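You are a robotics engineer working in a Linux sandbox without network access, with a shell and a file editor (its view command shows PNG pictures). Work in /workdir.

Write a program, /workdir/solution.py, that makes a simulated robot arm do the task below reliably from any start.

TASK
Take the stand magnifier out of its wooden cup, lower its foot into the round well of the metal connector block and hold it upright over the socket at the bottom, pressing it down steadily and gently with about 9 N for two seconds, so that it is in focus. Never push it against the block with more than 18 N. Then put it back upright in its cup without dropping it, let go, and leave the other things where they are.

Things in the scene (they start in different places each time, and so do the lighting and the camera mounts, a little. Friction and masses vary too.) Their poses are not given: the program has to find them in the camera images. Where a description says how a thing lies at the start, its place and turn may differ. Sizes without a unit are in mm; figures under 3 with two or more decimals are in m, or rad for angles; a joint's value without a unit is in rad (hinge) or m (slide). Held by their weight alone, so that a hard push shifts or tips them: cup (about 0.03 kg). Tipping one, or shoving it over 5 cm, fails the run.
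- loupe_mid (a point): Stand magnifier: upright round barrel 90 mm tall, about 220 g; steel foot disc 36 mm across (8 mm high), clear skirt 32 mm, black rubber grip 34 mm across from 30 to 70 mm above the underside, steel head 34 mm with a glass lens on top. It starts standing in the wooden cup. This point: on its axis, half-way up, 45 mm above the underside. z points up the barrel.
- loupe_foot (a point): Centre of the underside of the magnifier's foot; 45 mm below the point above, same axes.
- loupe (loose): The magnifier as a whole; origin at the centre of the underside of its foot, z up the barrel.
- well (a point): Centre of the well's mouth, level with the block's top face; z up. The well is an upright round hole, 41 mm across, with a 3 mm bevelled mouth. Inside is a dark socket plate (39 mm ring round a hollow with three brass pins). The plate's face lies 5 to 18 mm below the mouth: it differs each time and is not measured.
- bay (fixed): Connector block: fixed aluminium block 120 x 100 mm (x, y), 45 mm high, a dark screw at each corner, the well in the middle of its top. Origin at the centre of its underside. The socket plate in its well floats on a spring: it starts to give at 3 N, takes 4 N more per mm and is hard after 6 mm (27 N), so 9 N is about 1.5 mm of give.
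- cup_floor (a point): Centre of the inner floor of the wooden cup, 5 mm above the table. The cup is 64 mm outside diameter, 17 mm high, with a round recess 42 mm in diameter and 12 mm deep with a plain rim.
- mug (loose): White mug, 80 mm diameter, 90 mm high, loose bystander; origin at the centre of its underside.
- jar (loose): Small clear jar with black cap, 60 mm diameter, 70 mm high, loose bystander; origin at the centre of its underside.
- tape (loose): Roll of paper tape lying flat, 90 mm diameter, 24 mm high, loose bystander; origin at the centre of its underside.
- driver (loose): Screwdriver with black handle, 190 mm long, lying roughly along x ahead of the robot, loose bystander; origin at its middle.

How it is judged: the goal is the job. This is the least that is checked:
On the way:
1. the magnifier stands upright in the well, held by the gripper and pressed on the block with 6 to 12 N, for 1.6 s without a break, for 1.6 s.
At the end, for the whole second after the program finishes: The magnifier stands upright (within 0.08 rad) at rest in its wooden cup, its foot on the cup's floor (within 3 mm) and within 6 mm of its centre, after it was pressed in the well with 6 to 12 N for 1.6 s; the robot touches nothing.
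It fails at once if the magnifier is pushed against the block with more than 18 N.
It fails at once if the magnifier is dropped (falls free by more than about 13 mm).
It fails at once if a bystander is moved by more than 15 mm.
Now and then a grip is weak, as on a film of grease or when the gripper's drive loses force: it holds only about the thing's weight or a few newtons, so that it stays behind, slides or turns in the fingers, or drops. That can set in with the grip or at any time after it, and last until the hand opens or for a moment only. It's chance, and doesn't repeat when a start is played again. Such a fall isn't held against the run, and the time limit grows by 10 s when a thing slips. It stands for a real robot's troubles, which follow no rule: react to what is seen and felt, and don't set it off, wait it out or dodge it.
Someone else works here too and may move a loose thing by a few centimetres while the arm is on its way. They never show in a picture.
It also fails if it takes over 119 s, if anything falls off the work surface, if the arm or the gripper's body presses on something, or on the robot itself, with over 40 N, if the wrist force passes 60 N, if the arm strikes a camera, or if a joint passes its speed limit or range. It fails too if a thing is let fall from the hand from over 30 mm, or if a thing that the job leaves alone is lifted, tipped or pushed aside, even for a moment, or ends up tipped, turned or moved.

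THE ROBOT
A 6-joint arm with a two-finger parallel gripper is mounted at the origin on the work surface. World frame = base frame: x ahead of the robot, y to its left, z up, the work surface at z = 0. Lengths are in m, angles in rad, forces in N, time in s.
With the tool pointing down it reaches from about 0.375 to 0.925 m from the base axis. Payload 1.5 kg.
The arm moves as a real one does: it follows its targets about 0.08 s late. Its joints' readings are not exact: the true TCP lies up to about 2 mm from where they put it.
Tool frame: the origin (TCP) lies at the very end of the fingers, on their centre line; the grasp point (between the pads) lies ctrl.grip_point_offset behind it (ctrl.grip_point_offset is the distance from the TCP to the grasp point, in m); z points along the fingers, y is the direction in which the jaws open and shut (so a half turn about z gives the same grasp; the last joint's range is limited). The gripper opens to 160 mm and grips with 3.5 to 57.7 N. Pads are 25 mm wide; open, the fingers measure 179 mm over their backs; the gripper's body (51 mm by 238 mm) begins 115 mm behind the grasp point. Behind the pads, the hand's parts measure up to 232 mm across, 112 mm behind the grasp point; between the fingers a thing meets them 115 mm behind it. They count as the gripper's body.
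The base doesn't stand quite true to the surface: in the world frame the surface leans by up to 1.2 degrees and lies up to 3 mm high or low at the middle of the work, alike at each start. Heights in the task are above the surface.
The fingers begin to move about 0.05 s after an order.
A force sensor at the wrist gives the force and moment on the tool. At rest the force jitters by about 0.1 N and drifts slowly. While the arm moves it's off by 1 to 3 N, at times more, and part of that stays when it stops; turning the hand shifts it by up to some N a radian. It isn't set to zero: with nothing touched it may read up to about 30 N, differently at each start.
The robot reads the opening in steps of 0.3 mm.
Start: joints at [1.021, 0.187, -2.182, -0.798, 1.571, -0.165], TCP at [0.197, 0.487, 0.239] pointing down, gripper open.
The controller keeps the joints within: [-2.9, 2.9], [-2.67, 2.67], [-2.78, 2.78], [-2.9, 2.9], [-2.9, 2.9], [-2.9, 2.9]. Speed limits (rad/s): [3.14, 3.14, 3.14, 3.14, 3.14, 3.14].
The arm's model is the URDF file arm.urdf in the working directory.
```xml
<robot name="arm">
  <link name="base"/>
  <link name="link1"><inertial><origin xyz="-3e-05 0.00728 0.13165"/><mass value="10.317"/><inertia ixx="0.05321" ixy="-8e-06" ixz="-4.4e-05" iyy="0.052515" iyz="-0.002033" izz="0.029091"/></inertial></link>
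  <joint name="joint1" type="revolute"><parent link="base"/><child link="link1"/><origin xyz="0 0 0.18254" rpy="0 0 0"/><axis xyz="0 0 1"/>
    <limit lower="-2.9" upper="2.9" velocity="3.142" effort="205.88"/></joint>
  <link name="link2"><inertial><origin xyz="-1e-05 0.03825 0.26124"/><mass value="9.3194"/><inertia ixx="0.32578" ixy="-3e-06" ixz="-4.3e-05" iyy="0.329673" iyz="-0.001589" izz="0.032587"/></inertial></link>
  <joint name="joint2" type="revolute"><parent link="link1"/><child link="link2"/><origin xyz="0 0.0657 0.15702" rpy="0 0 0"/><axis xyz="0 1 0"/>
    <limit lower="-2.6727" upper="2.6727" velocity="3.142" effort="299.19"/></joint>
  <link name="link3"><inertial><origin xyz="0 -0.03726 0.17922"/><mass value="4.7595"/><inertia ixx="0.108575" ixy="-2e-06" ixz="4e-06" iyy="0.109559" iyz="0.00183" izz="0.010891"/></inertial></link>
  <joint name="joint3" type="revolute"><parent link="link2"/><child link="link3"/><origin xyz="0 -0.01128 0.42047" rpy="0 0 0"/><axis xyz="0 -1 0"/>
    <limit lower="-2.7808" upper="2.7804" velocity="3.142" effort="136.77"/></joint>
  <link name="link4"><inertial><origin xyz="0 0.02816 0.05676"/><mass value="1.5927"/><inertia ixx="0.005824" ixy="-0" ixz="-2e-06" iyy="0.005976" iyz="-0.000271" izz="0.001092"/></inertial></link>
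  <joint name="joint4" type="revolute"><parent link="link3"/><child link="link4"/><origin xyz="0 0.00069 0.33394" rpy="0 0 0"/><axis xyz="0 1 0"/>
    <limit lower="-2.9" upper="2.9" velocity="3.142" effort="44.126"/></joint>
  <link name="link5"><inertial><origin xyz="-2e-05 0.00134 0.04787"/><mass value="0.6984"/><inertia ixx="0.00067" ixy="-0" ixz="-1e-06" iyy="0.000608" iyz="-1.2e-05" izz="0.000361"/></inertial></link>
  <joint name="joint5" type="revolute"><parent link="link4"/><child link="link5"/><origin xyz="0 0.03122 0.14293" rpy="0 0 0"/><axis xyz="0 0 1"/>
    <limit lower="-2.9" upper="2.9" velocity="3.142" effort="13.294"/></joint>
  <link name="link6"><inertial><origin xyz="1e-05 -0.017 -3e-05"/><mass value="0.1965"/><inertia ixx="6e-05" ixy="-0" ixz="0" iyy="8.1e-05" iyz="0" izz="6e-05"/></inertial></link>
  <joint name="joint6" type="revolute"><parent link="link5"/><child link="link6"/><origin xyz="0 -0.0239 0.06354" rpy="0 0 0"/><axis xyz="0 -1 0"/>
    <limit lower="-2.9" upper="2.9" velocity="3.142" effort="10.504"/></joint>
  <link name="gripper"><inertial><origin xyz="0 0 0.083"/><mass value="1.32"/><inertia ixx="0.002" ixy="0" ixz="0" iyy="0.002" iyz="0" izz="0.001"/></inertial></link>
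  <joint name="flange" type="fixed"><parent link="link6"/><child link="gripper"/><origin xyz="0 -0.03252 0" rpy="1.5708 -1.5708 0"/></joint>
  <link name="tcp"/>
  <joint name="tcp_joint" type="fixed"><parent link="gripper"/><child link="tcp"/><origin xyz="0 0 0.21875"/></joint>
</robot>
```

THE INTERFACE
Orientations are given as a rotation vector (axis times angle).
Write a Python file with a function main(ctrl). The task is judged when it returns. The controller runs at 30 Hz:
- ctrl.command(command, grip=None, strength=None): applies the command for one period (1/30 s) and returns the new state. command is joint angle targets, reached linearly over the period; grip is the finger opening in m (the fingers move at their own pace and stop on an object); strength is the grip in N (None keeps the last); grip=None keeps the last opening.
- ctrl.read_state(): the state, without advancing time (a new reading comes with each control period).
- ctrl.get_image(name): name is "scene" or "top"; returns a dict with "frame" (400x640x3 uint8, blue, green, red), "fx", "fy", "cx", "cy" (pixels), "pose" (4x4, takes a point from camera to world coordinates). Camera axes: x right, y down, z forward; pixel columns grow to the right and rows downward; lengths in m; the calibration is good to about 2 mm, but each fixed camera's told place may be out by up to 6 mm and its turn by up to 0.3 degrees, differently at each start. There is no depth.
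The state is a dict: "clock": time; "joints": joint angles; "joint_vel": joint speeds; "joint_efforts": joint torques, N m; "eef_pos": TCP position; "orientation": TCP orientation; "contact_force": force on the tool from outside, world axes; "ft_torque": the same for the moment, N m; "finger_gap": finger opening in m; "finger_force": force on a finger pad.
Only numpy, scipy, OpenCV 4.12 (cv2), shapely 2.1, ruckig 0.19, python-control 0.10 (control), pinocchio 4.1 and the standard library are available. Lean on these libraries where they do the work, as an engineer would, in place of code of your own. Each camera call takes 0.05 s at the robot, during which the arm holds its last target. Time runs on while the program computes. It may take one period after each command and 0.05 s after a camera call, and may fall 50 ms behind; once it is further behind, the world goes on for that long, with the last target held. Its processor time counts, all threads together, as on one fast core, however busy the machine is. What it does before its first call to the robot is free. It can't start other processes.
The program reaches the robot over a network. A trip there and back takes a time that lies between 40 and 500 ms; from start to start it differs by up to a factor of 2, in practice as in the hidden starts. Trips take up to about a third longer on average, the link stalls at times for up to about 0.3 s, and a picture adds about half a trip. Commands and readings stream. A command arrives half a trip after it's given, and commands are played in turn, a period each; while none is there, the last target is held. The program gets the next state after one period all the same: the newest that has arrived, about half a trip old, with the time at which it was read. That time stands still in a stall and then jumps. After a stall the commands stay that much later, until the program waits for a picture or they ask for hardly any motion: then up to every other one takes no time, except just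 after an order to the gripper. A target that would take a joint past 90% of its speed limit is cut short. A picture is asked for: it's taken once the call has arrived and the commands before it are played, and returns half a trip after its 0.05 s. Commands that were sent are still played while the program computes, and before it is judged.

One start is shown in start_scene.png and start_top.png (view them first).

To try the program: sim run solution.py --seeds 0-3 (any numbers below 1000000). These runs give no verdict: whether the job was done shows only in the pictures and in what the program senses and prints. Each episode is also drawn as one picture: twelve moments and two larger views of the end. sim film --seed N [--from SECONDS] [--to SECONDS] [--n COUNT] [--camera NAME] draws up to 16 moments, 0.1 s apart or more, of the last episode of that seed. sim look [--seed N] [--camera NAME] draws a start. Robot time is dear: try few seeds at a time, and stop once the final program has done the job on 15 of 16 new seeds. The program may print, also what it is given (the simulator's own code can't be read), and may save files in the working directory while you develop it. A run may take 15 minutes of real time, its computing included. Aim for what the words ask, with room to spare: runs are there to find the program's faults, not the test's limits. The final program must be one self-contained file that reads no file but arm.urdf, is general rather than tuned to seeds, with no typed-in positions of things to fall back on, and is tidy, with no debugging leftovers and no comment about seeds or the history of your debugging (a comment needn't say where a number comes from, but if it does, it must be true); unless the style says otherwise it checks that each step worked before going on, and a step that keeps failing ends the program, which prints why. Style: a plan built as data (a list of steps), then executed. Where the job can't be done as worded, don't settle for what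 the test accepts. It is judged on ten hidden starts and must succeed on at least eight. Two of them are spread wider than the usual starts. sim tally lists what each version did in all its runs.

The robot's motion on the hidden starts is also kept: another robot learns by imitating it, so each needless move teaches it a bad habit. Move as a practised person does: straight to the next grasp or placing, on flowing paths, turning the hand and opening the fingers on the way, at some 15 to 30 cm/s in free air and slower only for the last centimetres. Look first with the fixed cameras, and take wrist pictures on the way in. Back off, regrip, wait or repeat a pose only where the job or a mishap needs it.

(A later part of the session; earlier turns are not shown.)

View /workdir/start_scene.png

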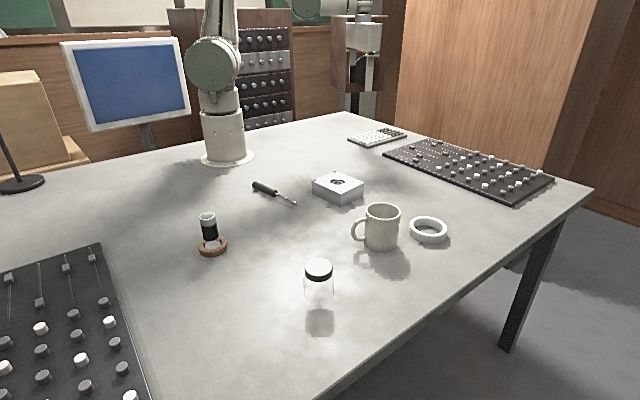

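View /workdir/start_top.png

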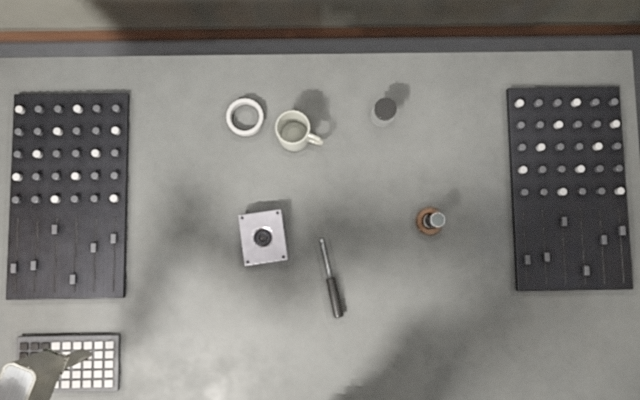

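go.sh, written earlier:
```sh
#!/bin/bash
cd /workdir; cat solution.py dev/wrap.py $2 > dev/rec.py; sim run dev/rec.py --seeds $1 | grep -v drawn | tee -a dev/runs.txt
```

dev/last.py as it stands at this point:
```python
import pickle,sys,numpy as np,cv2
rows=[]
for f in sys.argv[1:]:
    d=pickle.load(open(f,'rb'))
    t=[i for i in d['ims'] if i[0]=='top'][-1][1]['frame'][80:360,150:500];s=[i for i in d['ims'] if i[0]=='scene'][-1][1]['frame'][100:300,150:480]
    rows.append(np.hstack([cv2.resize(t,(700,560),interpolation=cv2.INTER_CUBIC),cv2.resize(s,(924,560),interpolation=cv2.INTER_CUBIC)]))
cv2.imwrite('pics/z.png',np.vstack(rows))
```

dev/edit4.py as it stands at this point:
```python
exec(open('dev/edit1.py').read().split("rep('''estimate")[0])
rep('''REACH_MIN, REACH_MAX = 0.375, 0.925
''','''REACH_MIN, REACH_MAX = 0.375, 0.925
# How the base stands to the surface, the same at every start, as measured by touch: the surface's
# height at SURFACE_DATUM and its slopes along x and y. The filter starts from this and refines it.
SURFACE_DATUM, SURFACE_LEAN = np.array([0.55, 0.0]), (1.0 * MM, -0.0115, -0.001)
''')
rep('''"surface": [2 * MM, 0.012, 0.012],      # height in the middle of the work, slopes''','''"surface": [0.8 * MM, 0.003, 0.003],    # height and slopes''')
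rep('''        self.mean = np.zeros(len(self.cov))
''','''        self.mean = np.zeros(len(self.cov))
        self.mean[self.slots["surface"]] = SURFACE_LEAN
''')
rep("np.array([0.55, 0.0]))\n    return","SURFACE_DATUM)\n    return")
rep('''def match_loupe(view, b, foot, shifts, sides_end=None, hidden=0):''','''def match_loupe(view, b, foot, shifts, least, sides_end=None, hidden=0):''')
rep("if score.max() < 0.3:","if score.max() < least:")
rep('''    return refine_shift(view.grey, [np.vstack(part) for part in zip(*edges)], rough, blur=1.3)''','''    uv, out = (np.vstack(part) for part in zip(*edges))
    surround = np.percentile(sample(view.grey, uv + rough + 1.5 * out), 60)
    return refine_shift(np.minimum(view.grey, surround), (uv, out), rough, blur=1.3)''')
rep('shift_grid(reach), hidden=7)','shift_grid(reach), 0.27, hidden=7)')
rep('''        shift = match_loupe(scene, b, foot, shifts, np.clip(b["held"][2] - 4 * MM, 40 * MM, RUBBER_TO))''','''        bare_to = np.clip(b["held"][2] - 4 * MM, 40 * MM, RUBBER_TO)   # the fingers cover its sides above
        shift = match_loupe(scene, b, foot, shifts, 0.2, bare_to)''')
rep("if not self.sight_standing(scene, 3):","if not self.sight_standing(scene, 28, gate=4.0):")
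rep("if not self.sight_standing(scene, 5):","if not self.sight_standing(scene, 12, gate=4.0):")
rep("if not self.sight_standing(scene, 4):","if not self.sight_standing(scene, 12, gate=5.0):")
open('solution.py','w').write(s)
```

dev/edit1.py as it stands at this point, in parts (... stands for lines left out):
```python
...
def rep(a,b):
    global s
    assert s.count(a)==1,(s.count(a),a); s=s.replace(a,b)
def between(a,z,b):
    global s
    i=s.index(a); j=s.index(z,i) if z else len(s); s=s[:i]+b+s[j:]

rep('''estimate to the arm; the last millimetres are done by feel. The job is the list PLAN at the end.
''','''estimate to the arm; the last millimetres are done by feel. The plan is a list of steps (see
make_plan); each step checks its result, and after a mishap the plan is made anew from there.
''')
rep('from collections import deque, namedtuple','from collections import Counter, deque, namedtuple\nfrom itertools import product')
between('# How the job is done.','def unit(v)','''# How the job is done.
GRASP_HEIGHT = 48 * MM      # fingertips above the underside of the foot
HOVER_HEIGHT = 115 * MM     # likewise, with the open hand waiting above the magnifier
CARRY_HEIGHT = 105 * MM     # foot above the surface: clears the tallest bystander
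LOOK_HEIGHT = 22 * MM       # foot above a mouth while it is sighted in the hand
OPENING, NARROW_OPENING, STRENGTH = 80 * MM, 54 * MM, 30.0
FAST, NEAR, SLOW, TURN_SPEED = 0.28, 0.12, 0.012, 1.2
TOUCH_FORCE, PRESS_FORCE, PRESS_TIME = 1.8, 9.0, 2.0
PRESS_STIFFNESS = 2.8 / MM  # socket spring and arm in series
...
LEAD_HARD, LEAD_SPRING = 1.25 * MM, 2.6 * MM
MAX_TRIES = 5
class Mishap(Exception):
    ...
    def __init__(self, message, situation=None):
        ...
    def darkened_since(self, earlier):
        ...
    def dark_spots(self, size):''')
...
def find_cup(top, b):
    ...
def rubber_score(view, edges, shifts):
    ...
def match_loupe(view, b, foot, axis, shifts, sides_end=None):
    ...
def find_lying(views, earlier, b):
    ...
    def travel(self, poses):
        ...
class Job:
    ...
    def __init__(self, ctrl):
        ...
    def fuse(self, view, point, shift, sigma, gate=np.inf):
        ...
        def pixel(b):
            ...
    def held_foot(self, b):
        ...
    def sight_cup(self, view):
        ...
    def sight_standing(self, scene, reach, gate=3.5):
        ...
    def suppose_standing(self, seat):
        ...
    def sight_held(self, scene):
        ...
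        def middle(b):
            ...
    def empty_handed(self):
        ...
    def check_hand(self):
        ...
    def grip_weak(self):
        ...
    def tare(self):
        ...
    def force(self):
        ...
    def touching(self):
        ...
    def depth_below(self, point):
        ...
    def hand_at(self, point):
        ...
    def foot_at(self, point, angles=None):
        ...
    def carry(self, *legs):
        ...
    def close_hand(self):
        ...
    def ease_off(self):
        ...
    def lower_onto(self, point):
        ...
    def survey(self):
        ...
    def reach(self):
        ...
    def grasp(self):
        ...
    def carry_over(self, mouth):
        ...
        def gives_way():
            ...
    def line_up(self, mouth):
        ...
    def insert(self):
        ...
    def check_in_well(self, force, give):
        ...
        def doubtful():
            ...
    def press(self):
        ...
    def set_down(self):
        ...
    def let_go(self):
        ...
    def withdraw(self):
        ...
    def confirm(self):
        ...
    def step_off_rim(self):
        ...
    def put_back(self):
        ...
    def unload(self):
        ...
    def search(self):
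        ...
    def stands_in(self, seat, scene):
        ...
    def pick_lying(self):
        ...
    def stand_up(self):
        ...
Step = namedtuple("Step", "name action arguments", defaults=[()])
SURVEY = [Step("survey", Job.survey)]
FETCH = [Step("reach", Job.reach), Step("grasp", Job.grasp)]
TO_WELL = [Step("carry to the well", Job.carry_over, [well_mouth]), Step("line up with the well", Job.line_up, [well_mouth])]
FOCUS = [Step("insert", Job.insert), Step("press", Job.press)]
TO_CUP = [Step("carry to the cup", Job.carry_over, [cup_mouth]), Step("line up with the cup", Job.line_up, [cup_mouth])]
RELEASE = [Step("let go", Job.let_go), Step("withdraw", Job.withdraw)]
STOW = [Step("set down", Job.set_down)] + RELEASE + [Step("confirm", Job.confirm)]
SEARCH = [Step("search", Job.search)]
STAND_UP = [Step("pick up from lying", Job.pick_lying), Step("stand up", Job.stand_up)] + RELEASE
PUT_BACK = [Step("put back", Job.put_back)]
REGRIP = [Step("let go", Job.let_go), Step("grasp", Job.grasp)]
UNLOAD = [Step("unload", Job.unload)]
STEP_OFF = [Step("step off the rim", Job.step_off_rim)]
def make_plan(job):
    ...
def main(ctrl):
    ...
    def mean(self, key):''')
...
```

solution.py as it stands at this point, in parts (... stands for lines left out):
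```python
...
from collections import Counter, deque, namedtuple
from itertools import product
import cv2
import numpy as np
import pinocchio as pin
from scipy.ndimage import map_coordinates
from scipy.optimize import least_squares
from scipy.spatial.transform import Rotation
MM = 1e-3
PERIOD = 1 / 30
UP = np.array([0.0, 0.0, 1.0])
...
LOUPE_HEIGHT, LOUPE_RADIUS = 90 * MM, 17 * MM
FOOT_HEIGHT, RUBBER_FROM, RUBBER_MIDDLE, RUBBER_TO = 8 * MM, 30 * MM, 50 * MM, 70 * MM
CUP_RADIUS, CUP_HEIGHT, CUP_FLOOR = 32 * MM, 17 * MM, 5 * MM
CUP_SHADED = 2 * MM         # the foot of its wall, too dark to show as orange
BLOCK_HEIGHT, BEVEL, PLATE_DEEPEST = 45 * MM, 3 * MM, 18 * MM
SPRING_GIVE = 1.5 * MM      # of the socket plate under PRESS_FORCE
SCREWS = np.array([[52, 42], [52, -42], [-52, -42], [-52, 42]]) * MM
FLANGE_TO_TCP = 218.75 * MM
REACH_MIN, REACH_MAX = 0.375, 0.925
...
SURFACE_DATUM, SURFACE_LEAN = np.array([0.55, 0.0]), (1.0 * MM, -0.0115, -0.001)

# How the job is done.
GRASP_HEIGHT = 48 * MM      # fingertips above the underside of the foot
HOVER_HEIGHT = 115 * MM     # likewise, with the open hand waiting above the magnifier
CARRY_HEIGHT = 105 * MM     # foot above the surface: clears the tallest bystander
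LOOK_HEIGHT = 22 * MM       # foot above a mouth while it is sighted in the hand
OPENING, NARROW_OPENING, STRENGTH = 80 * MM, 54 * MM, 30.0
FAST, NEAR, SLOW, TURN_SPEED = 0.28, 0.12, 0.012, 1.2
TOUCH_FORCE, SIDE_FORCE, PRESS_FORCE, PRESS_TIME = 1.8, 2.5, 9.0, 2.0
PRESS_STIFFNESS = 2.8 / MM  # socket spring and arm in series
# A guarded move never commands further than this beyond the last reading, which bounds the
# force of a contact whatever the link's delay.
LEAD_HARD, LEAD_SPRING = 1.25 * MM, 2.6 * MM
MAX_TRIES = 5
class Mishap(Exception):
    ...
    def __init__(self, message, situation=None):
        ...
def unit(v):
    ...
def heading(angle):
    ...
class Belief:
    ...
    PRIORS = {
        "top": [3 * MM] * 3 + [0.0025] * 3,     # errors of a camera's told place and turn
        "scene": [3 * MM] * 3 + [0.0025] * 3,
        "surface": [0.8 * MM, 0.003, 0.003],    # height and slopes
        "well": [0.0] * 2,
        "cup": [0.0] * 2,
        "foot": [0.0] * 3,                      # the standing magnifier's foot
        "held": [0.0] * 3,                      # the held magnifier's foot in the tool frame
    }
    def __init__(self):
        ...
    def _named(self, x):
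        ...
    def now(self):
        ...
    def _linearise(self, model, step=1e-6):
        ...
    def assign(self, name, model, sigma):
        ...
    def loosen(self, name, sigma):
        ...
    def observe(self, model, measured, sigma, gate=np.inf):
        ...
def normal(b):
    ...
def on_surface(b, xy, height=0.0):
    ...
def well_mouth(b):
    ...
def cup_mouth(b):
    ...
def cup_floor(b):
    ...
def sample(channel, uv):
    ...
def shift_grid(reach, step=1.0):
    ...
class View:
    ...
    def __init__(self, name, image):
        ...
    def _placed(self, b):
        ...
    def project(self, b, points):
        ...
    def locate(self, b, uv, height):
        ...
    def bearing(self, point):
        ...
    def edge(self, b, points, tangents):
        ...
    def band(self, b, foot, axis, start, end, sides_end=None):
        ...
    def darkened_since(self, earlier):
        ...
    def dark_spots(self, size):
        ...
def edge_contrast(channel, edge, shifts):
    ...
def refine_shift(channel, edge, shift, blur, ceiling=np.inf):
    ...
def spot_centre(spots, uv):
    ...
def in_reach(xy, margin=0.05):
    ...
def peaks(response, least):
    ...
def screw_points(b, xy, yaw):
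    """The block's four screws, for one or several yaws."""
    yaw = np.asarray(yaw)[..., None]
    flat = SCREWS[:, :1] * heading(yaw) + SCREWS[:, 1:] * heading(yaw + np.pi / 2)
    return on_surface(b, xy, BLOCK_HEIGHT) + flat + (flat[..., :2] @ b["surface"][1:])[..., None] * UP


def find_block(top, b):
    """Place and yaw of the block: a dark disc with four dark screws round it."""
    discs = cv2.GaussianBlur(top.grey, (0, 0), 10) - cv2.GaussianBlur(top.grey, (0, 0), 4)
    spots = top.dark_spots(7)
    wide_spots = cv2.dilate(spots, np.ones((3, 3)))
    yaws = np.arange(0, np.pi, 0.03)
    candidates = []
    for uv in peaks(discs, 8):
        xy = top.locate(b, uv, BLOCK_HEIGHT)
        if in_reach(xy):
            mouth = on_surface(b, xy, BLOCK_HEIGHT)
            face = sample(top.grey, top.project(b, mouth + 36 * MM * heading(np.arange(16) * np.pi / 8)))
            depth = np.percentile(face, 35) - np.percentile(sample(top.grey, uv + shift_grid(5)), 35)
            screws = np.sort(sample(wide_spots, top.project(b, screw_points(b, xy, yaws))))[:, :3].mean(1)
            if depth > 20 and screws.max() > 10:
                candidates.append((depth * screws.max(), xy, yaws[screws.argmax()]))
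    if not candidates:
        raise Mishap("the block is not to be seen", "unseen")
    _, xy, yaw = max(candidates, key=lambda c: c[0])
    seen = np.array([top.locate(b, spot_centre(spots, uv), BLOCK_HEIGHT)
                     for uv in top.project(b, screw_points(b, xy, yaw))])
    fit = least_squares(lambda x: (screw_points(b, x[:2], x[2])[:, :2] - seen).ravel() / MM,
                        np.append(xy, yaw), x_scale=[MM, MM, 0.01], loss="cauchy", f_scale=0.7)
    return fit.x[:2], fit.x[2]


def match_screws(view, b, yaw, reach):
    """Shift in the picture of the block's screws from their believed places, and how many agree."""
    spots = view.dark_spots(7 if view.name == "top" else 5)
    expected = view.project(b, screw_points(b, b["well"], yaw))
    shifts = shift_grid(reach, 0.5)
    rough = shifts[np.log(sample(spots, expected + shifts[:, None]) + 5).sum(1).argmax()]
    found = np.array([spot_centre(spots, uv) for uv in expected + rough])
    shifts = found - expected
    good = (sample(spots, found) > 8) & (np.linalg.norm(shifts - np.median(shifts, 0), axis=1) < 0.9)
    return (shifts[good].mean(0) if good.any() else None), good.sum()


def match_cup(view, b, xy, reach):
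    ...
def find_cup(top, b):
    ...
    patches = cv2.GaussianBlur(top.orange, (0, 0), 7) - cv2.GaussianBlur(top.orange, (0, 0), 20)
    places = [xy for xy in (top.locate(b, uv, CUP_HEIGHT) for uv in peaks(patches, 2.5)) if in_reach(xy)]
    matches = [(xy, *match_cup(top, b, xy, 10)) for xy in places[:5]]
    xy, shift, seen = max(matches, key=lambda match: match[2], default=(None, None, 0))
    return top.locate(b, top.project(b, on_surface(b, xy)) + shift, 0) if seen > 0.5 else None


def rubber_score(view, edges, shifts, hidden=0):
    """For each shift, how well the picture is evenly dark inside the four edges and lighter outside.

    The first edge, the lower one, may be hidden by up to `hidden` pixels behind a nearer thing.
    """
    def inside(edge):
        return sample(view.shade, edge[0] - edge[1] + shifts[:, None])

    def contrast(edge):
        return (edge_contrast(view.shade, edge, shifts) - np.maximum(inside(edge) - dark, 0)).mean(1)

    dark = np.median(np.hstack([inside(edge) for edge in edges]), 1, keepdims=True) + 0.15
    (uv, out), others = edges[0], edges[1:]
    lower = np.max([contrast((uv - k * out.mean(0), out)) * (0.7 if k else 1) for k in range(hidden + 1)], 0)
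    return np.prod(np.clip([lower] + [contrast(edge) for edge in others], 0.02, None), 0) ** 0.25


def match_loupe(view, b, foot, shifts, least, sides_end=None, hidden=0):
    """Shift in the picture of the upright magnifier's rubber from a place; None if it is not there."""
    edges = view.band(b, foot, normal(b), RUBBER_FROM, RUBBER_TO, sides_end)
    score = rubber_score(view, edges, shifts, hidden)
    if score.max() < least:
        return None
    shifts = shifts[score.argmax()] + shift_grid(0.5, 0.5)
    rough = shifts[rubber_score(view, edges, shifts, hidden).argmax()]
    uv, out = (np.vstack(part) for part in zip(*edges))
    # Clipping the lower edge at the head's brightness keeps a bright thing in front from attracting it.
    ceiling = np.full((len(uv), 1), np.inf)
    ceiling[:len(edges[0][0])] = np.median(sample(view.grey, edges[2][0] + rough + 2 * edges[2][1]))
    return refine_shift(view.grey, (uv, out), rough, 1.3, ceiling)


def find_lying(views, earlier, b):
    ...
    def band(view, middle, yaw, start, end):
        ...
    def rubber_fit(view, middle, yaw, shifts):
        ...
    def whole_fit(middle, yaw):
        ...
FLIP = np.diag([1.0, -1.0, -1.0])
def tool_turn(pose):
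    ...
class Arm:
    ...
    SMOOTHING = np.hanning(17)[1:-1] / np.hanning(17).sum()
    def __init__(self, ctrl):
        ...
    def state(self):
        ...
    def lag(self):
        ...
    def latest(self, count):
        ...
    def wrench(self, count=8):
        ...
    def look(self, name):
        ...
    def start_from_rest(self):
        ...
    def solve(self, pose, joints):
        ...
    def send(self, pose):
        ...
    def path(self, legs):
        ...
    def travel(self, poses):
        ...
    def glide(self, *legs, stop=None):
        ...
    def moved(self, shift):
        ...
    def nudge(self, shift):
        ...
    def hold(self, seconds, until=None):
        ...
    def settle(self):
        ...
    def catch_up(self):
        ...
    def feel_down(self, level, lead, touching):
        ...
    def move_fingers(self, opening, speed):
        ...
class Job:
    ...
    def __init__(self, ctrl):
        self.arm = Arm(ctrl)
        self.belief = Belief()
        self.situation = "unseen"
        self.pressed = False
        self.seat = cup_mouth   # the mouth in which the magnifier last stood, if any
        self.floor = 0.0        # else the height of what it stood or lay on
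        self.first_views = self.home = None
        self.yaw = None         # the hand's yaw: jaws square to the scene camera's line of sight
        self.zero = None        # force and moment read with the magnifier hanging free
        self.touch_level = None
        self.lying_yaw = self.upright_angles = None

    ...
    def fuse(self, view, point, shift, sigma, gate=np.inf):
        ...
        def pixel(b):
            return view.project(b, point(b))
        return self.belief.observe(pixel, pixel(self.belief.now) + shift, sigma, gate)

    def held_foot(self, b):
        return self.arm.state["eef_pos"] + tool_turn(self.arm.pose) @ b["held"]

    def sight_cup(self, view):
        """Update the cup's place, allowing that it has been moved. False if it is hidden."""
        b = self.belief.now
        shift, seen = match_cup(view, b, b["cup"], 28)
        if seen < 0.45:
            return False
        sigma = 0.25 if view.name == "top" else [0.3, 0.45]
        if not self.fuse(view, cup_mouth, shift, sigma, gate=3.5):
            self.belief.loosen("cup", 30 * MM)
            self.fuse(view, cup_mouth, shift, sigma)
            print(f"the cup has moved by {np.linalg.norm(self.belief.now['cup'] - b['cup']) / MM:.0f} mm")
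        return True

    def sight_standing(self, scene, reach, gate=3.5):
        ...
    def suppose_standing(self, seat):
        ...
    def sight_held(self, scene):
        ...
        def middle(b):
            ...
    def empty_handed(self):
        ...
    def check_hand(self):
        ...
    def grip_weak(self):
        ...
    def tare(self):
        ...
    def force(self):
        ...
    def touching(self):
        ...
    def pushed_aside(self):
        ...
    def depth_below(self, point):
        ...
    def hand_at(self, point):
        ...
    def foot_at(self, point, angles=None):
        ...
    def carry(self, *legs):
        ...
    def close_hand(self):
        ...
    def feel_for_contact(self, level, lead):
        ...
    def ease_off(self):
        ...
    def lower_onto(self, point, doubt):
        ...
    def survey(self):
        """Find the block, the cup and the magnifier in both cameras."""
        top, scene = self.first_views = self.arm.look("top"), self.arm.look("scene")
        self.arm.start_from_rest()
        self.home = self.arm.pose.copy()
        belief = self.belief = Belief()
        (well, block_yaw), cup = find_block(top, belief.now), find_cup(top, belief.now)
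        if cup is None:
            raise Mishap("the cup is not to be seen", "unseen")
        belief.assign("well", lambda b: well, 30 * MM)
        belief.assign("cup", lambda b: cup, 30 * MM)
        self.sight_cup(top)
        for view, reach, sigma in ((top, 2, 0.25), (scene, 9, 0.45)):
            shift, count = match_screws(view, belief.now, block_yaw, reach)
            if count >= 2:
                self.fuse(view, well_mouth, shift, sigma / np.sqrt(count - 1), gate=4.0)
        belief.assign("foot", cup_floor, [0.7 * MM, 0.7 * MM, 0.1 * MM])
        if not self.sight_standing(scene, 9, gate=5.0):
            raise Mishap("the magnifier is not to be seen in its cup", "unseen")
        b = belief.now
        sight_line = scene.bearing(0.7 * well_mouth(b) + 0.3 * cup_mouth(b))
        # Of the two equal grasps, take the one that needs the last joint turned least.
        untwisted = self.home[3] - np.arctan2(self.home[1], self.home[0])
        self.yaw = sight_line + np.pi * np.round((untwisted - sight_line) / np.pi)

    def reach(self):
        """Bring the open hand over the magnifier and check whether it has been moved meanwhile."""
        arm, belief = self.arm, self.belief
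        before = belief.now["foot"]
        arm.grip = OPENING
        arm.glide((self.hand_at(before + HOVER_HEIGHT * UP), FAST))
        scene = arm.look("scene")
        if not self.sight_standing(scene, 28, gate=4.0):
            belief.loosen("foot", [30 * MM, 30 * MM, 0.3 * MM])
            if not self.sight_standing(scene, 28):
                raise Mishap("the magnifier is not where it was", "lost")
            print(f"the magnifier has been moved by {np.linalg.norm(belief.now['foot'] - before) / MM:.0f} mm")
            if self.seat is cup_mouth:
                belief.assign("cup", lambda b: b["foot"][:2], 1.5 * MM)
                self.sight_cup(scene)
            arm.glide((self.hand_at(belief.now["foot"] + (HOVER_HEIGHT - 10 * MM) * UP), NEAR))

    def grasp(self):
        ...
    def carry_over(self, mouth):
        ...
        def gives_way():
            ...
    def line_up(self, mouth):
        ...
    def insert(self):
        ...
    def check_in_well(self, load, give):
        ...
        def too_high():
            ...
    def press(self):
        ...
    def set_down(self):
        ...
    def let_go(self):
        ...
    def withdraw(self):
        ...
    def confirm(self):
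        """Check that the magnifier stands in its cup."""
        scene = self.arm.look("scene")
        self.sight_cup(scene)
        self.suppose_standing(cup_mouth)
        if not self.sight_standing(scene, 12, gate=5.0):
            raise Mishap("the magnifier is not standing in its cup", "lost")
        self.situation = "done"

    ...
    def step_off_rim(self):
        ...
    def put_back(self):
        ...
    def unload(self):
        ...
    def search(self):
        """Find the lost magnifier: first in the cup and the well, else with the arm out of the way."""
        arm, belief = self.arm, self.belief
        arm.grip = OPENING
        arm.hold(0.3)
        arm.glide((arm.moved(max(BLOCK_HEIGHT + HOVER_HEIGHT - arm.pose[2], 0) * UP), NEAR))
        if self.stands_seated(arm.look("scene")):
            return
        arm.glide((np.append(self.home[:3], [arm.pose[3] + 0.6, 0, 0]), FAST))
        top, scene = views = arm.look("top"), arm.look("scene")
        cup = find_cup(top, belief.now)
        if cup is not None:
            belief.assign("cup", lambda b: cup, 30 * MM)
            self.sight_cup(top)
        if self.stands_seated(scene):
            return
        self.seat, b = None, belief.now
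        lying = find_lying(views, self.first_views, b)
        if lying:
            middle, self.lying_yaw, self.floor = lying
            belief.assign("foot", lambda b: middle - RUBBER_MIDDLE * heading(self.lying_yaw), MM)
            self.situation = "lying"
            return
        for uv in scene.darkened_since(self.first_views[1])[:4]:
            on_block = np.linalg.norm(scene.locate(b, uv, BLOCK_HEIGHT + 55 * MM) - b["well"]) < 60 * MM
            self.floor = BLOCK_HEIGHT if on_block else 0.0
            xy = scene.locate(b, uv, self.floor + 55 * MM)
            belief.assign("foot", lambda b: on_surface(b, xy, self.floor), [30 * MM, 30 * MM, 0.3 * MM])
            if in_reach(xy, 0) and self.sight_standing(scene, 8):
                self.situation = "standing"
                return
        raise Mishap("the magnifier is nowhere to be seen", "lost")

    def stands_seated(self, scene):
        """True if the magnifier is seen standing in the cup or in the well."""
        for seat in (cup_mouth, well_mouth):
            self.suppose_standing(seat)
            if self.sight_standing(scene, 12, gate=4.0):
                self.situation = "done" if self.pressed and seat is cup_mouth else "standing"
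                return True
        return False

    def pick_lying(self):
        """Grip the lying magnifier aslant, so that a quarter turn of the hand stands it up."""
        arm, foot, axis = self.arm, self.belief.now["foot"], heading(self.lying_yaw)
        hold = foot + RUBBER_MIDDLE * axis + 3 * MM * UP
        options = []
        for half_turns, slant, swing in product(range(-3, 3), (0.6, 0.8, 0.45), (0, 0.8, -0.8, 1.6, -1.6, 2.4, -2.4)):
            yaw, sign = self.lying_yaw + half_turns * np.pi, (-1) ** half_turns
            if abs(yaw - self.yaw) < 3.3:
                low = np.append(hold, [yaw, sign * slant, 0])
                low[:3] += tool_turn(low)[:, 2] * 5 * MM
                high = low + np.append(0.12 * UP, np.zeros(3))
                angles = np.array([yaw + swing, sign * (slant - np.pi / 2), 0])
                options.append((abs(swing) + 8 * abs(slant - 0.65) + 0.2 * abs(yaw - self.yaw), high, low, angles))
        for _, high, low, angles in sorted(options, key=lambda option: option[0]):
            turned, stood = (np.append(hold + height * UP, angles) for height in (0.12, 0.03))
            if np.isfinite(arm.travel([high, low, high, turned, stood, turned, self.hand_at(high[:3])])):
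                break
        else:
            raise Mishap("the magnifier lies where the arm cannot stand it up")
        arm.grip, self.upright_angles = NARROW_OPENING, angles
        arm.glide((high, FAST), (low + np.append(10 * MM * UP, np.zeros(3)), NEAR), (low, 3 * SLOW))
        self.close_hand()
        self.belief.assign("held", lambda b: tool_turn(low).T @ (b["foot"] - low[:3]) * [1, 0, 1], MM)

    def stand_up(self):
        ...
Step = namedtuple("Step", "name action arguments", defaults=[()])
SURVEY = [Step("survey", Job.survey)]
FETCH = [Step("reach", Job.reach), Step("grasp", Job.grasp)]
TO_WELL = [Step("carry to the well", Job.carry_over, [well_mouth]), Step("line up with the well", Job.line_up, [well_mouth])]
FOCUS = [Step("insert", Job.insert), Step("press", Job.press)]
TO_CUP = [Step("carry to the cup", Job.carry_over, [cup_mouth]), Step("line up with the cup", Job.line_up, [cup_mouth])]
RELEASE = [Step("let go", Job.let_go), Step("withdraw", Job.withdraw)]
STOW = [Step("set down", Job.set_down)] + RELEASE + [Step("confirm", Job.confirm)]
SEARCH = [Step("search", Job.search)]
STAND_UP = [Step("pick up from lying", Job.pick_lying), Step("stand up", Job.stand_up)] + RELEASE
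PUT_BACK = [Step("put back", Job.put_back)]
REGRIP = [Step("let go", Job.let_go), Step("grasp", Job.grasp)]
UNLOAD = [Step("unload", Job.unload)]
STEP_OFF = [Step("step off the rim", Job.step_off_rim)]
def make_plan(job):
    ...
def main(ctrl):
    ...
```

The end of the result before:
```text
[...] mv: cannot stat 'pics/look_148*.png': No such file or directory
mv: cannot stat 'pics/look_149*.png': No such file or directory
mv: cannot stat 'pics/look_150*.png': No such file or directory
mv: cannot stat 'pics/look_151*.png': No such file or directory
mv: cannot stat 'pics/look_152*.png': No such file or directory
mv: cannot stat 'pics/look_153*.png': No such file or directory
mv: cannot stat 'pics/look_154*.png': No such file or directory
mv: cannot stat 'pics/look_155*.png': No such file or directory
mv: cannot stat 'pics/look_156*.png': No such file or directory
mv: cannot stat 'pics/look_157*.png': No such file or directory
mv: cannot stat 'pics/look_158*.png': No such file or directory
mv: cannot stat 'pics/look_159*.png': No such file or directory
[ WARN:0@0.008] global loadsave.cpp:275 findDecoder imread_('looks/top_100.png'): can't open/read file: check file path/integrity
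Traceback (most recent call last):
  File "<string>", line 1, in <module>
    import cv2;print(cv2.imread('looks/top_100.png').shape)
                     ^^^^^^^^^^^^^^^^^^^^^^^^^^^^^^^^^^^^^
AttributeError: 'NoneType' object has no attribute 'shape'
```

```bash
cd /workdir; ls pics | grep look | tail -3; sed -i "s/\[2\]-1\]\[3\]$/[2]][3]/" dev/replay.py; python dev/replay.py | head -9
python - <<'E'
import pickle,glob,numpy as np
e=[]
for f in glob.glob('data/r_*'):
    d=pickle.load(open(f,'rb'))
    for n,im,i,b,p in d['ims'][2:]:
        if i<len(d['log']) and p is not None: e.append(np.linalg.norm(d['log'][i][3]['eef_pos']-p[:3])*1000)
print(len(e),np.percentile(e,[50,90,99,100]))
E
```

```text
look_7.png
look_8.png
look_9.png
7 [-0.1 -0.2] [1.3 1.  0.8] [445.8 -53.2] [  1.2 -11.6  -0.9] [ 0.2  0.1 46.5]
8 [ 1.6 -1.3] [1.6 1.8 1.4] [398.8 368.8] [  0.9 -11.   -2.4] [-1.   0.1 47. ]
9 [0.2 0.8] [1.2 1.  0.7] [471.3 -29.6] [ 1.2 -9.6  0.2] [-1.3 -0.1 48.2]
10 [-1.8  0.9] [1.3 1.3 1. ] [533.4 129.4] [  1.1 -11.8  -1.6] [ 1.  -0.4 46. ]
11 [ 0.7 -1. ] [1.4 1.5 1.1] [403.3 294.5] [  1.  -11.2  -1.9] [ 0.8  0.4 45.2]
12 [ 0.9 -0.1] [1.4 0.9 0.9] [ 420.2 -203.4] [  0.9 -10.5   1. ] [-0.1 -0.1 45.2]
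13 [-0.1  0. ] [1.5 0.9 1. ] [ 428.5 -237.5] [  1.1 -10.9   0.1] [-0.5 -0.2 46.8]
14 [-0.5  0.4] [1.3 1.  1. ] [ 625.3 -129.8] [  1.1 -11.5  -0.5] [ 1.6 -0.  48.6]
mean [0.11, -0.06] rms [0.98, 0.74] max 2.12
149 [0.6366937  1.53225102 3.61562245 4.56399047]
```

```bash
cd /workdir; ls pics | grep look | tr '\n' ' '; sim look --seed 160 --camera top;  python - <<'E'
import pickle,glob,numpy as np
for f in glob.glob('data/r_*'):
    d=pickle.load(open(f,'rb'))
    for n,im,i,b,p in d['ims'][2:]:
        if i<len(d['log'])-12 and p is not None:
            e=(d['log'][i][3]['eef_pos']-p[:3])*1000
            if np.linalg.norm(e)>1.5: print(f[-13:],[x[0] for x in d['ev'] if x[1]<=i][-1],e.round(1),((d['log'][i+3][3]['eef_pos']-p[:3])*1000).round(1))
E
```

```text
look_1.png look_10.png look_11.png look_12.png look_13.png look_14.png look_15.png look_16.png look_17.png look_18.png look_19.png look_2.png look_20.png look_21.png look_22.png look_23.png look_24.png look_25.png look_26.png look_27.png look_28.png look_29.png look_3.png look_30.png look_31.png look_32.png look_33.png look_34.png look_35.png look_36.png look_37.png look_38.png look_39.png look_4.png look_40.png look_41.png look_42.png look_43.png look_44.png look_45.png look_46.png look_47.png look_48.png look_49.png look_5.png look_50.png look_51.png look_52.png look_53.png look_54.png look_55.png look_56.png look_57.png look_58.png look_59.png look_6.png look_60.png look_61.png look_62.png look_63.png look_7.png look_8.png look_9.png picture: /workdir/pics/look_64.png
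218249787.pkl step off the rim [1.3 0.1 1.1] [1.3 0.1 1.1]
218249787.pkl step off the rim [1.6 4.  1.5] [1.6 4.  1.5]
217874230.pkl step off the rim [1.1 0.4 1. ] [1.1 0.4 1. ]
217702024.pkl step off the rim [1.9 0.1 2.1] [1.9 0.1 2.1]
218256734.pkl step off the rim [1.3 0.1 1.1] [1.3 0.1 1.1]
218256734.pkl step off the rim [1.3 0.2 1.2] [1.3 0.2 1.2]
218256734.pkl step off the rim [ 1.8 -1.3  2.1] [ 1.8 -1.3  2.1]
217924493.pkl press [ 1.  -0.4  1.1] [ 1.  -0.4  1.1]
218263428.pkl step off the rim [ 1.1 -0.5  1.6] [ 1.1 -0.5  1.6]
218263428.pkl step off the rim [ 0.9 -0.5  1.1] [ 0.9 -0.5  1.1]
218263428.pkl step off the rim [ 0.9 -0.5  1.1] [ 0.9 -0.5  1.1]
218263428.pkl step off the rim [ 1.1 -0.6  1.4] [ 1.1 -0.6  1.4]
218263428.pkl step off the rim [2.2 0.4 2.3] [2.2 0.4 2.3]
218260849.pkl step off the rim [ 1.1 -0.5  1.1] [ 1.1 -0.5  1.1]
218260849.pkl press [ 1.5 -1.7  2.7] [ 1.5 -1.7  2.7]
218260849.pkl press [ 1.6 -1.8  2.8] [ 1.6 -1.8  2.8]
218260849.pkl step off the rim [1.9 1.  1.9] [1.9 1.  1.9]
217686754.pkl press [1.2 0.  1. ] [1.2 0.  1. ]
```

```bash
cd /workdir; cat > dev/looks.py <<'E'
import sys,pickle,glob;sys.path.insert(0,'.')
from solution import *
d=pickle.load(open(sorted(glob.glob('data/p_*'))[0],'rb'));im=d['top'][0];b=Belief().now;o=[]
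for k in range(4,65):
    fr=cv2.imread('pics/look_%d.png'%k);assert fr.shape[:2]==(400,640),fr.shape
    t=View('top',dict(im,frame=fr));fr=fr.copy()
    try:
        xy,yaw=find_block(t,b);b['well']=xy;n=match_screws(t,b,yaw,2)[1]
        for p in t.project(b,screw_points(b,xy,yaw)): cv2.circle(fr,tuple(p.round().astype(int)),4,(0,0,255),1)
    except Mishap: xy=None;n=0
    c=find_cup(t,b);seen=0
    if c is not None: cv2.circle(fr,tuple(t.project(b,on_surface(b,c)).round().astype(int)),18,(0,255,0),1);seen=match_cup(t,b,c,28)[1]
    if n<4 or seen<.7: print(k,xy,n,c,seen)
    cv2.putText(fr,str(k),(112,85),0,.6,(0,255,255));o.append(cv2.resize(fr[60:360,110:530],(252,180),interpolation=cv2.INTER_AREA))
o+=[o[0]*0]*(-len(o)%8);cv2.imwrite('pics/z.png',np.vstack([np.hstack(o[i:i+8]) for i in range(0,len(o),8)]))
E
python dev/looks.py
```

View /workdir/pics/z.png

```text
5 [ 0.61393361 -0.1044982 ] 3 [0.58723261 0.16186509] 0.7916666666666666
20 [0.53857759 0.248279  ] 3 [ 0.54644224 -0.07693581] 0.9583333333333334
28 [ 0.66356988 -0.23396676] 3 [0.56360212 0.3080024 ] 0.7916666666666666
34 [0.58501795 0.46787101] 0 [0.45586437 0.15233115] 0.875
```

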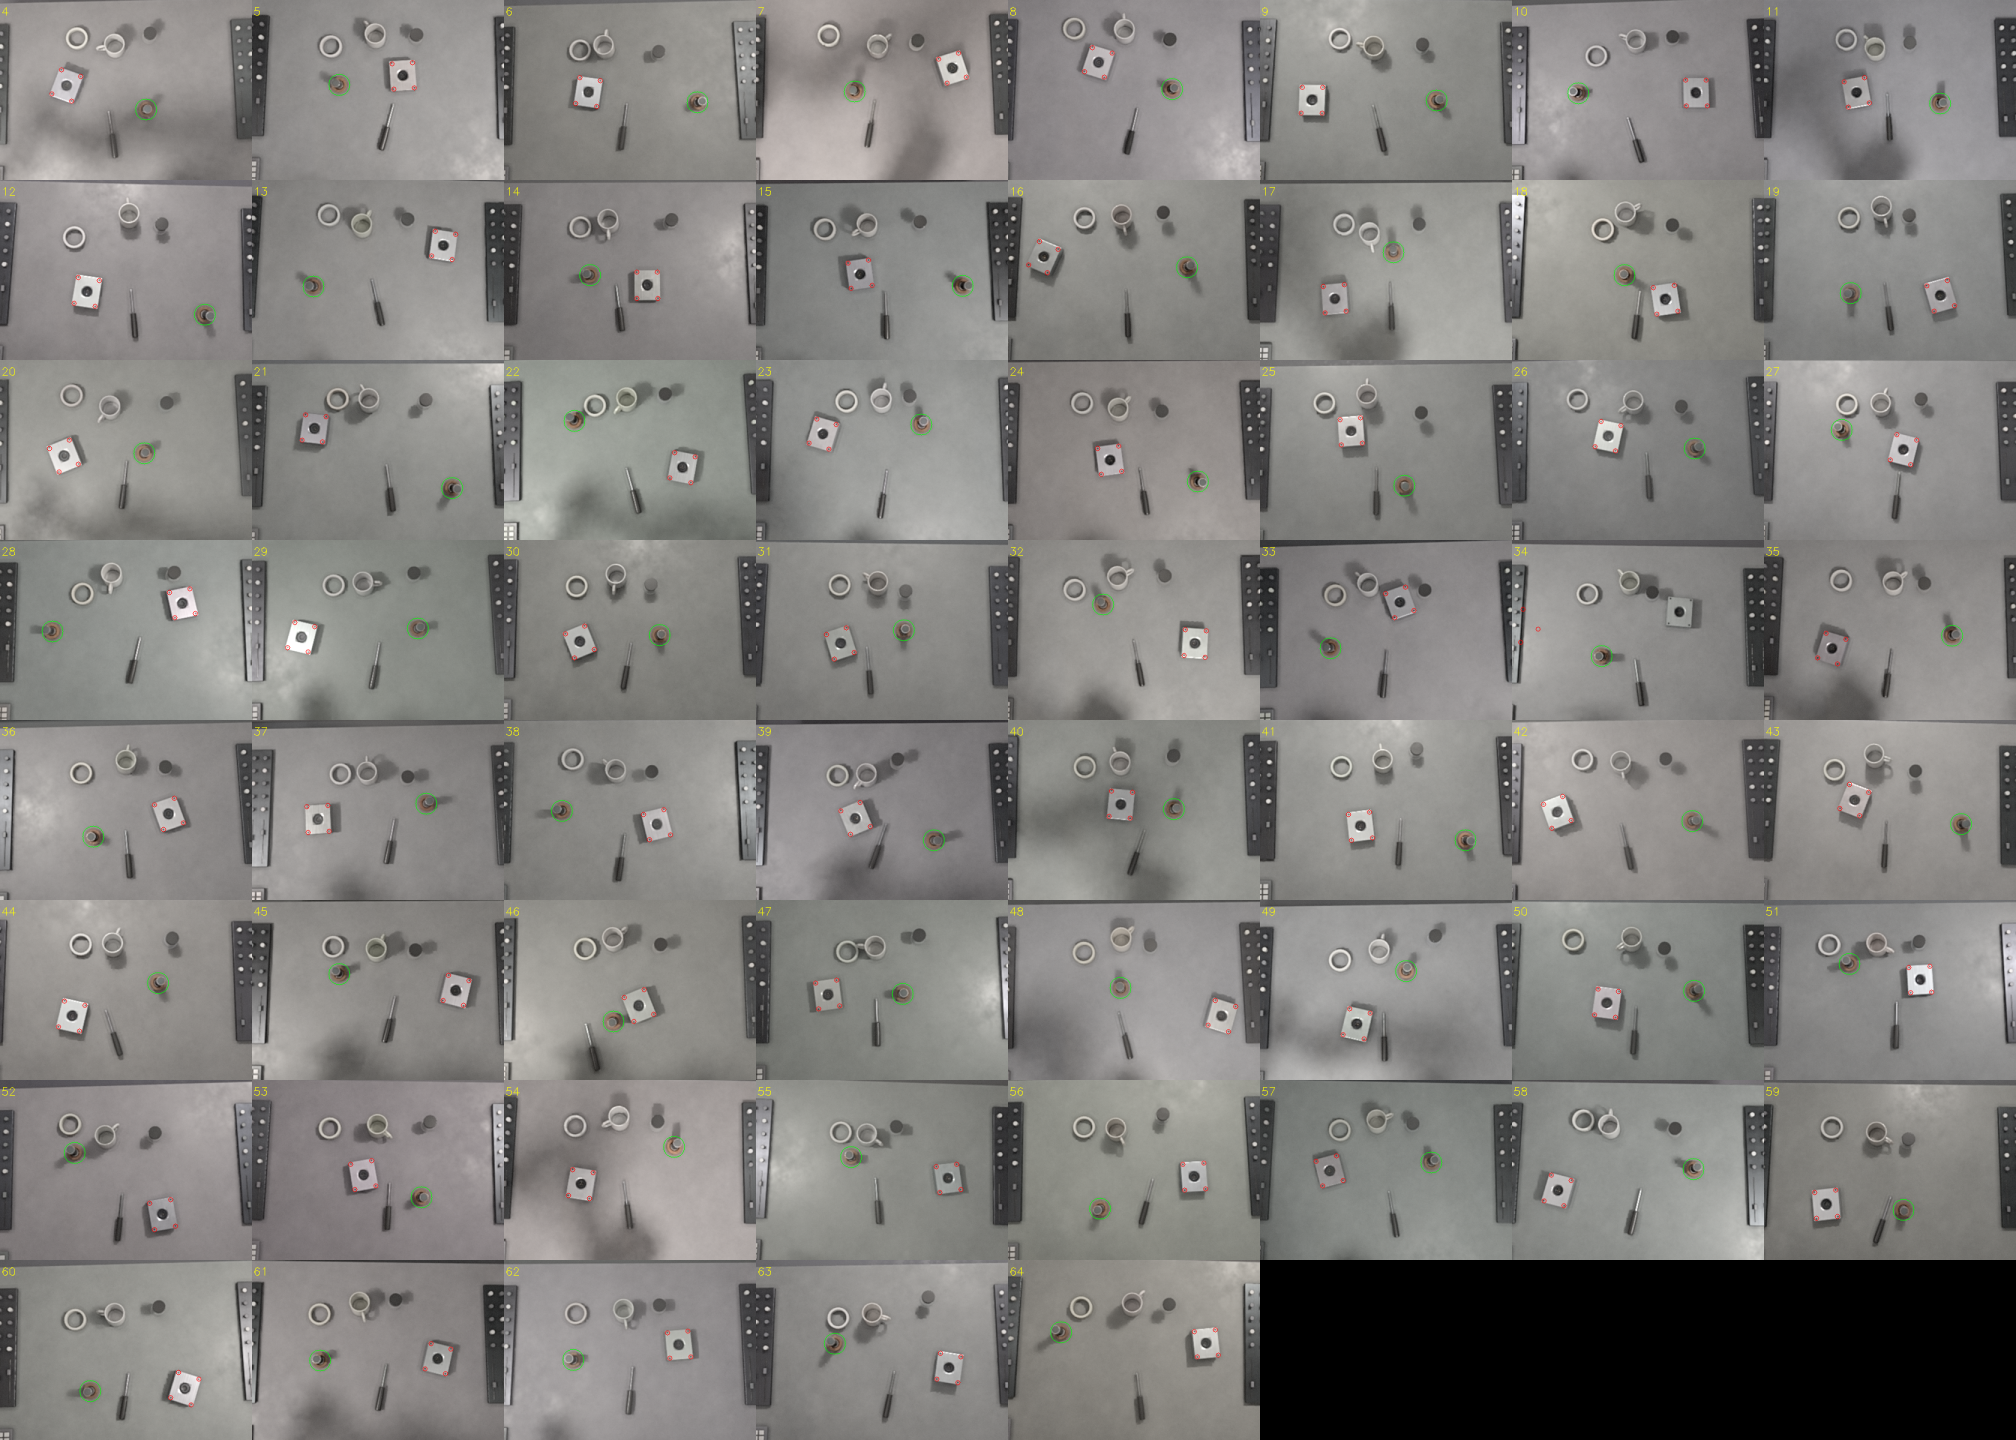

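```bash
cd /workdir; cat > dev/edit8.py <<'E'
exec(open('dev/edit1.py').read().split("rep('''estimate")[0])
between("def find_block","def match_screws",'''def find_block(top, b):
    """Place and yaw of the block: a dark disc with four dark screws round it."""
    discs = cv2.GaussianBlur(top.grey, (0, 0), 10) - cv2.GaussianBlur(top.grey, (0, 0), 4)
    spots = top.dark_spots(7)
    wide_spots = cv2.dilate(spots, np.ones((3, 3)))
    yaws, ring = np.arange(0, np.pi, 0.03), heading(np.arange(16) * np.pi / 8)
    candidates = []
    for xy in filter(in_reach, (top.locate(b, uv, BLOCK_HEIGHT) for uv in peaks(discs, 6))):
        mouth = on_surface(b, xy, BLOCK_HEIGHT)
        face, hole = (sample(top.grey, top.project(b, mouth + radius * ring)) for radius in (30 * MM, 14 * MM))
        contrast = np.percentile(face - hole, 25)
        screws = np.sort(sample(wide_spots, top.project(b, screw_points(b, xy, yaws))))[:, :2].mean(1)
        if contrast > 10 and screws.max() > 6:
            candidates.append((contrast * screws.max(), xy, yaws[screws.argmax()]))
    for _, xy, yaw in sorted(candidates, key=lambda candidate: -candidate[0]):
        seen = np.array([top.locate(b, spot_centre(spots, uv), BLOCK_HEIGHT)
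                         for uv in top.project(b, screw_points(b, xy, yaw))])
        fit = least_squares(lambda x: (screw_points(b, x[:2], x[2])[:, :2] - seen).ravel() / MM,
                            np.append(xy, yaw), x_scale=[MM, MM, 0.01], loss="cauchy", f_scale=0.7)
        if np.sum(np.linalg.norm(fit.fun.reshape(4, 2), axis=1) < 2.0) >= 3:
            return fit.x[:2], fit.x[2]
    raise Mishap("the block is not to be seen", "unseen")


''')
rep('''    shifts = shifts[score.argmax()] + shift_grid(0.5, 0.5)''','''    nearness = 1 + 0.5 * np.exp(-(shifts ** 2).sum(1) / 12)
    shifts = shifts[(score * nearness).argmax()] + shift_grid(0.5, 0.5)''')
rep("80 * MM, 54 * MM, 30.0","62 * MM, 54 * MM, 30.0")
between('''        for view, reach, sigma in ((top, 2''','''        b = belief.now
        sight_line''','''        self.sight_block(top, block_yaw, 2, 3)
        block_sighted = self.sight_block(scene, block_yaw, 9, 3)
        belief.assign("foot", cup_floor, [0.7 * MM, 0.7 * MM, 0.1 * MM])
        self.cup_in_sight = self.sight_standing(scene, 4 if block_sighted else 9)
        if not block_sighted:
            self.sight_block(scene, block_yaw, 4, 2)
        if not (self.cup_in_sight or cup_occupied(top, belief.now)):
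            raise Mishap("the magnifier is not to be seen in its cup", "unseen")
''')
rep('''    def sight_cup(self, view):''','''    def sight_block(self, view, yaw, reach, least):
        """Update the well's place. False unless at least so many of the screws are seen."""
        shift, count = match_screws(view, self.belief.now, yaw, reach)
        sigma = 0.25 if view.name == "top" else 0.45
        return count >= least and self.fuse(view, well_mouth, shift, sigma / np.sqrt(count - 1), gate=4.0)

    def sight_cup(self, view):''')
rep('''def rubber_score(''','''def cup_occupied(top, b):
    """True if the cup's wooden floor is covered."""
    rim = sample(top.orange, top.project(b, cup_mouth(b) + 26 * MM * heading(np.arange(16) * np.pi / 8)))
    floor = sample(top.orange, top.project(b, cup_floor(b)) + shift_grid(2))
    return np.median(rim) - np.median(floor) > 0.6 * (np.median(rim) - np.median(top.orange))


def rubber_score(''')
rep('''        self.first_views = self.home = None''','''        self.cup_in_sight = True    # false if something hides the magnifier in its cup from the side
        self.first_views = self.home = None''')
rep('''        arm.glide((self.hand_at(before + HOVER_HEIGHT * UP), FAST))
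''','''        arm.glide((self.hand_at(before + HOVER_HEIGHT * UP), FAST))
        if self.seat is cup_mouth and not self.cup_in_sight:
            return
''')
rep('''        """Check that the magnifier stands in its cup."""
        scene = self.arm.look("scene")
        self.sight_cup(scene)
        self.suppose_standing(cup_mouth)
        if not self.sight_standing(scene, 12, gate=5.0):
            raise Mishap("the magnifier is not standing in its cup", "lost")
''','''        """Check that the magnifier stands in its cup; where that is hidden, the feel has to do."""
        if self.cup_in_sight:
            scene = self.arm.look("scene")
            self.sight_cup(scene)
            self.suppose_standing(cup_mouth)
            if not self.sight_standing(scene, 12, gate=5.0):
                raise Mishap("the magnifier is not standing in its cup", "lost")
''')
rep('''        if self.stands_seated(scene):
            return
        self.seat''','''        if self.stands_seated(scene, top):
            return
        self.seat''')
between("    def stands_seated","    def pick_lying",'''    def stands_seated(self, scene, top=None):
        """True if the magnifier is seen standing in the well or in the cup."""
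        for seat in (well_mouth, cup_mouth):
            self.suppose_standing(seat)
            if seat is well_mouth or self.cup_in_sight:
                seen = self.sight_standing(scene, 12, gate=4.0)
            else:
                seen = top is not None and cup_occupied(top, self.belief.now)
            if seen:
                self.situation = "done" if self.pressed and seat is cup_mouth else "standing"
                return True
        return False

''')
open('solution.py','w').write(s)
E
python dev/edit8.py; sed -i 's/    if n<4 or seen<.7:/    b["cup"]=c\n    if n<4 or seen<.7 or not cup_occupied(t,b):/' dev/looks.py; python dev/looks.py; python dev/replay.py | sed -n 9p
python - <<'E'
import sys,pickle,glob;sys.path.insert(0,'.')
from solution import *
for f in sorted(glob.glob('data/r_*')):
    d=pickle.load(open(f,'rb'));print([cup_occupied(View('top',i[1]),dict(b:=Belief().now,cup=find_cup(View('top',i[1]),b)))*1 for i in d['ims'] if i[0]=='top' and find_cup(View('top',i[1]),Belief().now) is not None],end=' ')
E
for s in 151 148 128 142; do dev/go.sh $s & done; wait
```

```text
5 None 0 [0.58723261 0.16186509] 0.7916666666666666
20 None 0 [ 0.54644224 -0.07693581] 0.9583333333333334
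28 [ 0.66356988 -0.23396676] 3 [0.56360212 0.3080024 ] 0.7916666666666666
47 [0.75163755 0.01637002] 0 [ 0.54454348 -0.08657625] 1.0
59 [0.23401991 0.72507183] 1 [ 0.39647588 -0.05243317] 1.0
mean [0.11, -0.05] rms [0.98, 0.73] max 2.09
[np.int64(1), np.int64(1)] [np.int64(1), np.int64(0)] [np.int64(1), np.int64(0)] [np.int64(1), np.int64(0)] [np.int64(1), np.int64(1), np.int64(1), np.int64(1), np.int64(1), np.int64(1), np.int64(1)] [np.int64(1), np.int64(0), np.int64(0)] [np.int64(1), np.int64(0), np.int64(0)] [np.int64(1), np.int64(0), np.int64(0)] [np.int64(1), np.int64(0)] [np.int64(1), np.int64(0), np.int64(0)] [np.int64(1), np.int64(0), np.int64(0)] [np.int64(1), np.int64(0), np.int64(0), np.int64(0), np.int64(0)] [np.int64(1), np.int64(0), np.int64(1)] [np.int64(1), np.int64(0)] [np.int64(1), np.int64(0)] [np.int64(1), np.int64(0)] [np.int64(1), np.int64(0)] [np.int64(1), np.int64(0)] [np.int64(1), np.int64(0)] [np.int64(1), np.int64(0)] [np.int64(1)] [np.int64(1), np.int64(0)] [np.int64(1), np.int64(0)] [np.int64(1), np.int64(0)] seed 142: ran (26.11 s, 0.16 s of it while the program computed)
  peaks (forces smoothed over 0.04 s; joint_speed as a share of its limit): {'wrist_N': 10.03, 'joint_speed': 0.39}
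  printed:
    pressed with 9.6 N, 11.2 mm down the well
    done: the magnifier was pressed in the well and stands in its cup again
    data/r_218627994.pkl
1 run
seed 128: ran (28.18 s, 0.13 s of it while the program computed)
  peaks (forces smoothed over 0.04 s; joint_speed as a share of its limit): {'wrist_N': 7.5, 'joint_speed': 0.19}
  printed:
    pressed with 9.2 N, 10.0 mm down the well
    done: the magnifier was pressed in the well and stands in its cup again
    data/r_218629658.pkl
1 run
seed 148: ran (30.79 s, 0.14 s of it while the program computed)
  peaks (forces smoothed over 0.04 s; joint_speed as a share of its limit): {'wrist_N': 8.35, 'joint_speed': 0.34}
  printed:
    pressed with 9.6 N, 14.7 mm down the well
    done: the magnifier was pressed in the well and stands in its cup again
    data/r_218631472.pkl
1 run
seed 151: ran (32.89 s, 0.13 s of it while the program computed)
  peaks (forces smoothed over 0.04 s; joint_speed as a share of its limit): {'wrist_N': 9.29, 'joint_speed': 0.19}
  printed:
    pressed with 9.0 N, 13.9 mm down the well
    done: the magnifier was pressed in the well and stands in its cup again
    data/r_218633109.pkl
1 run
```

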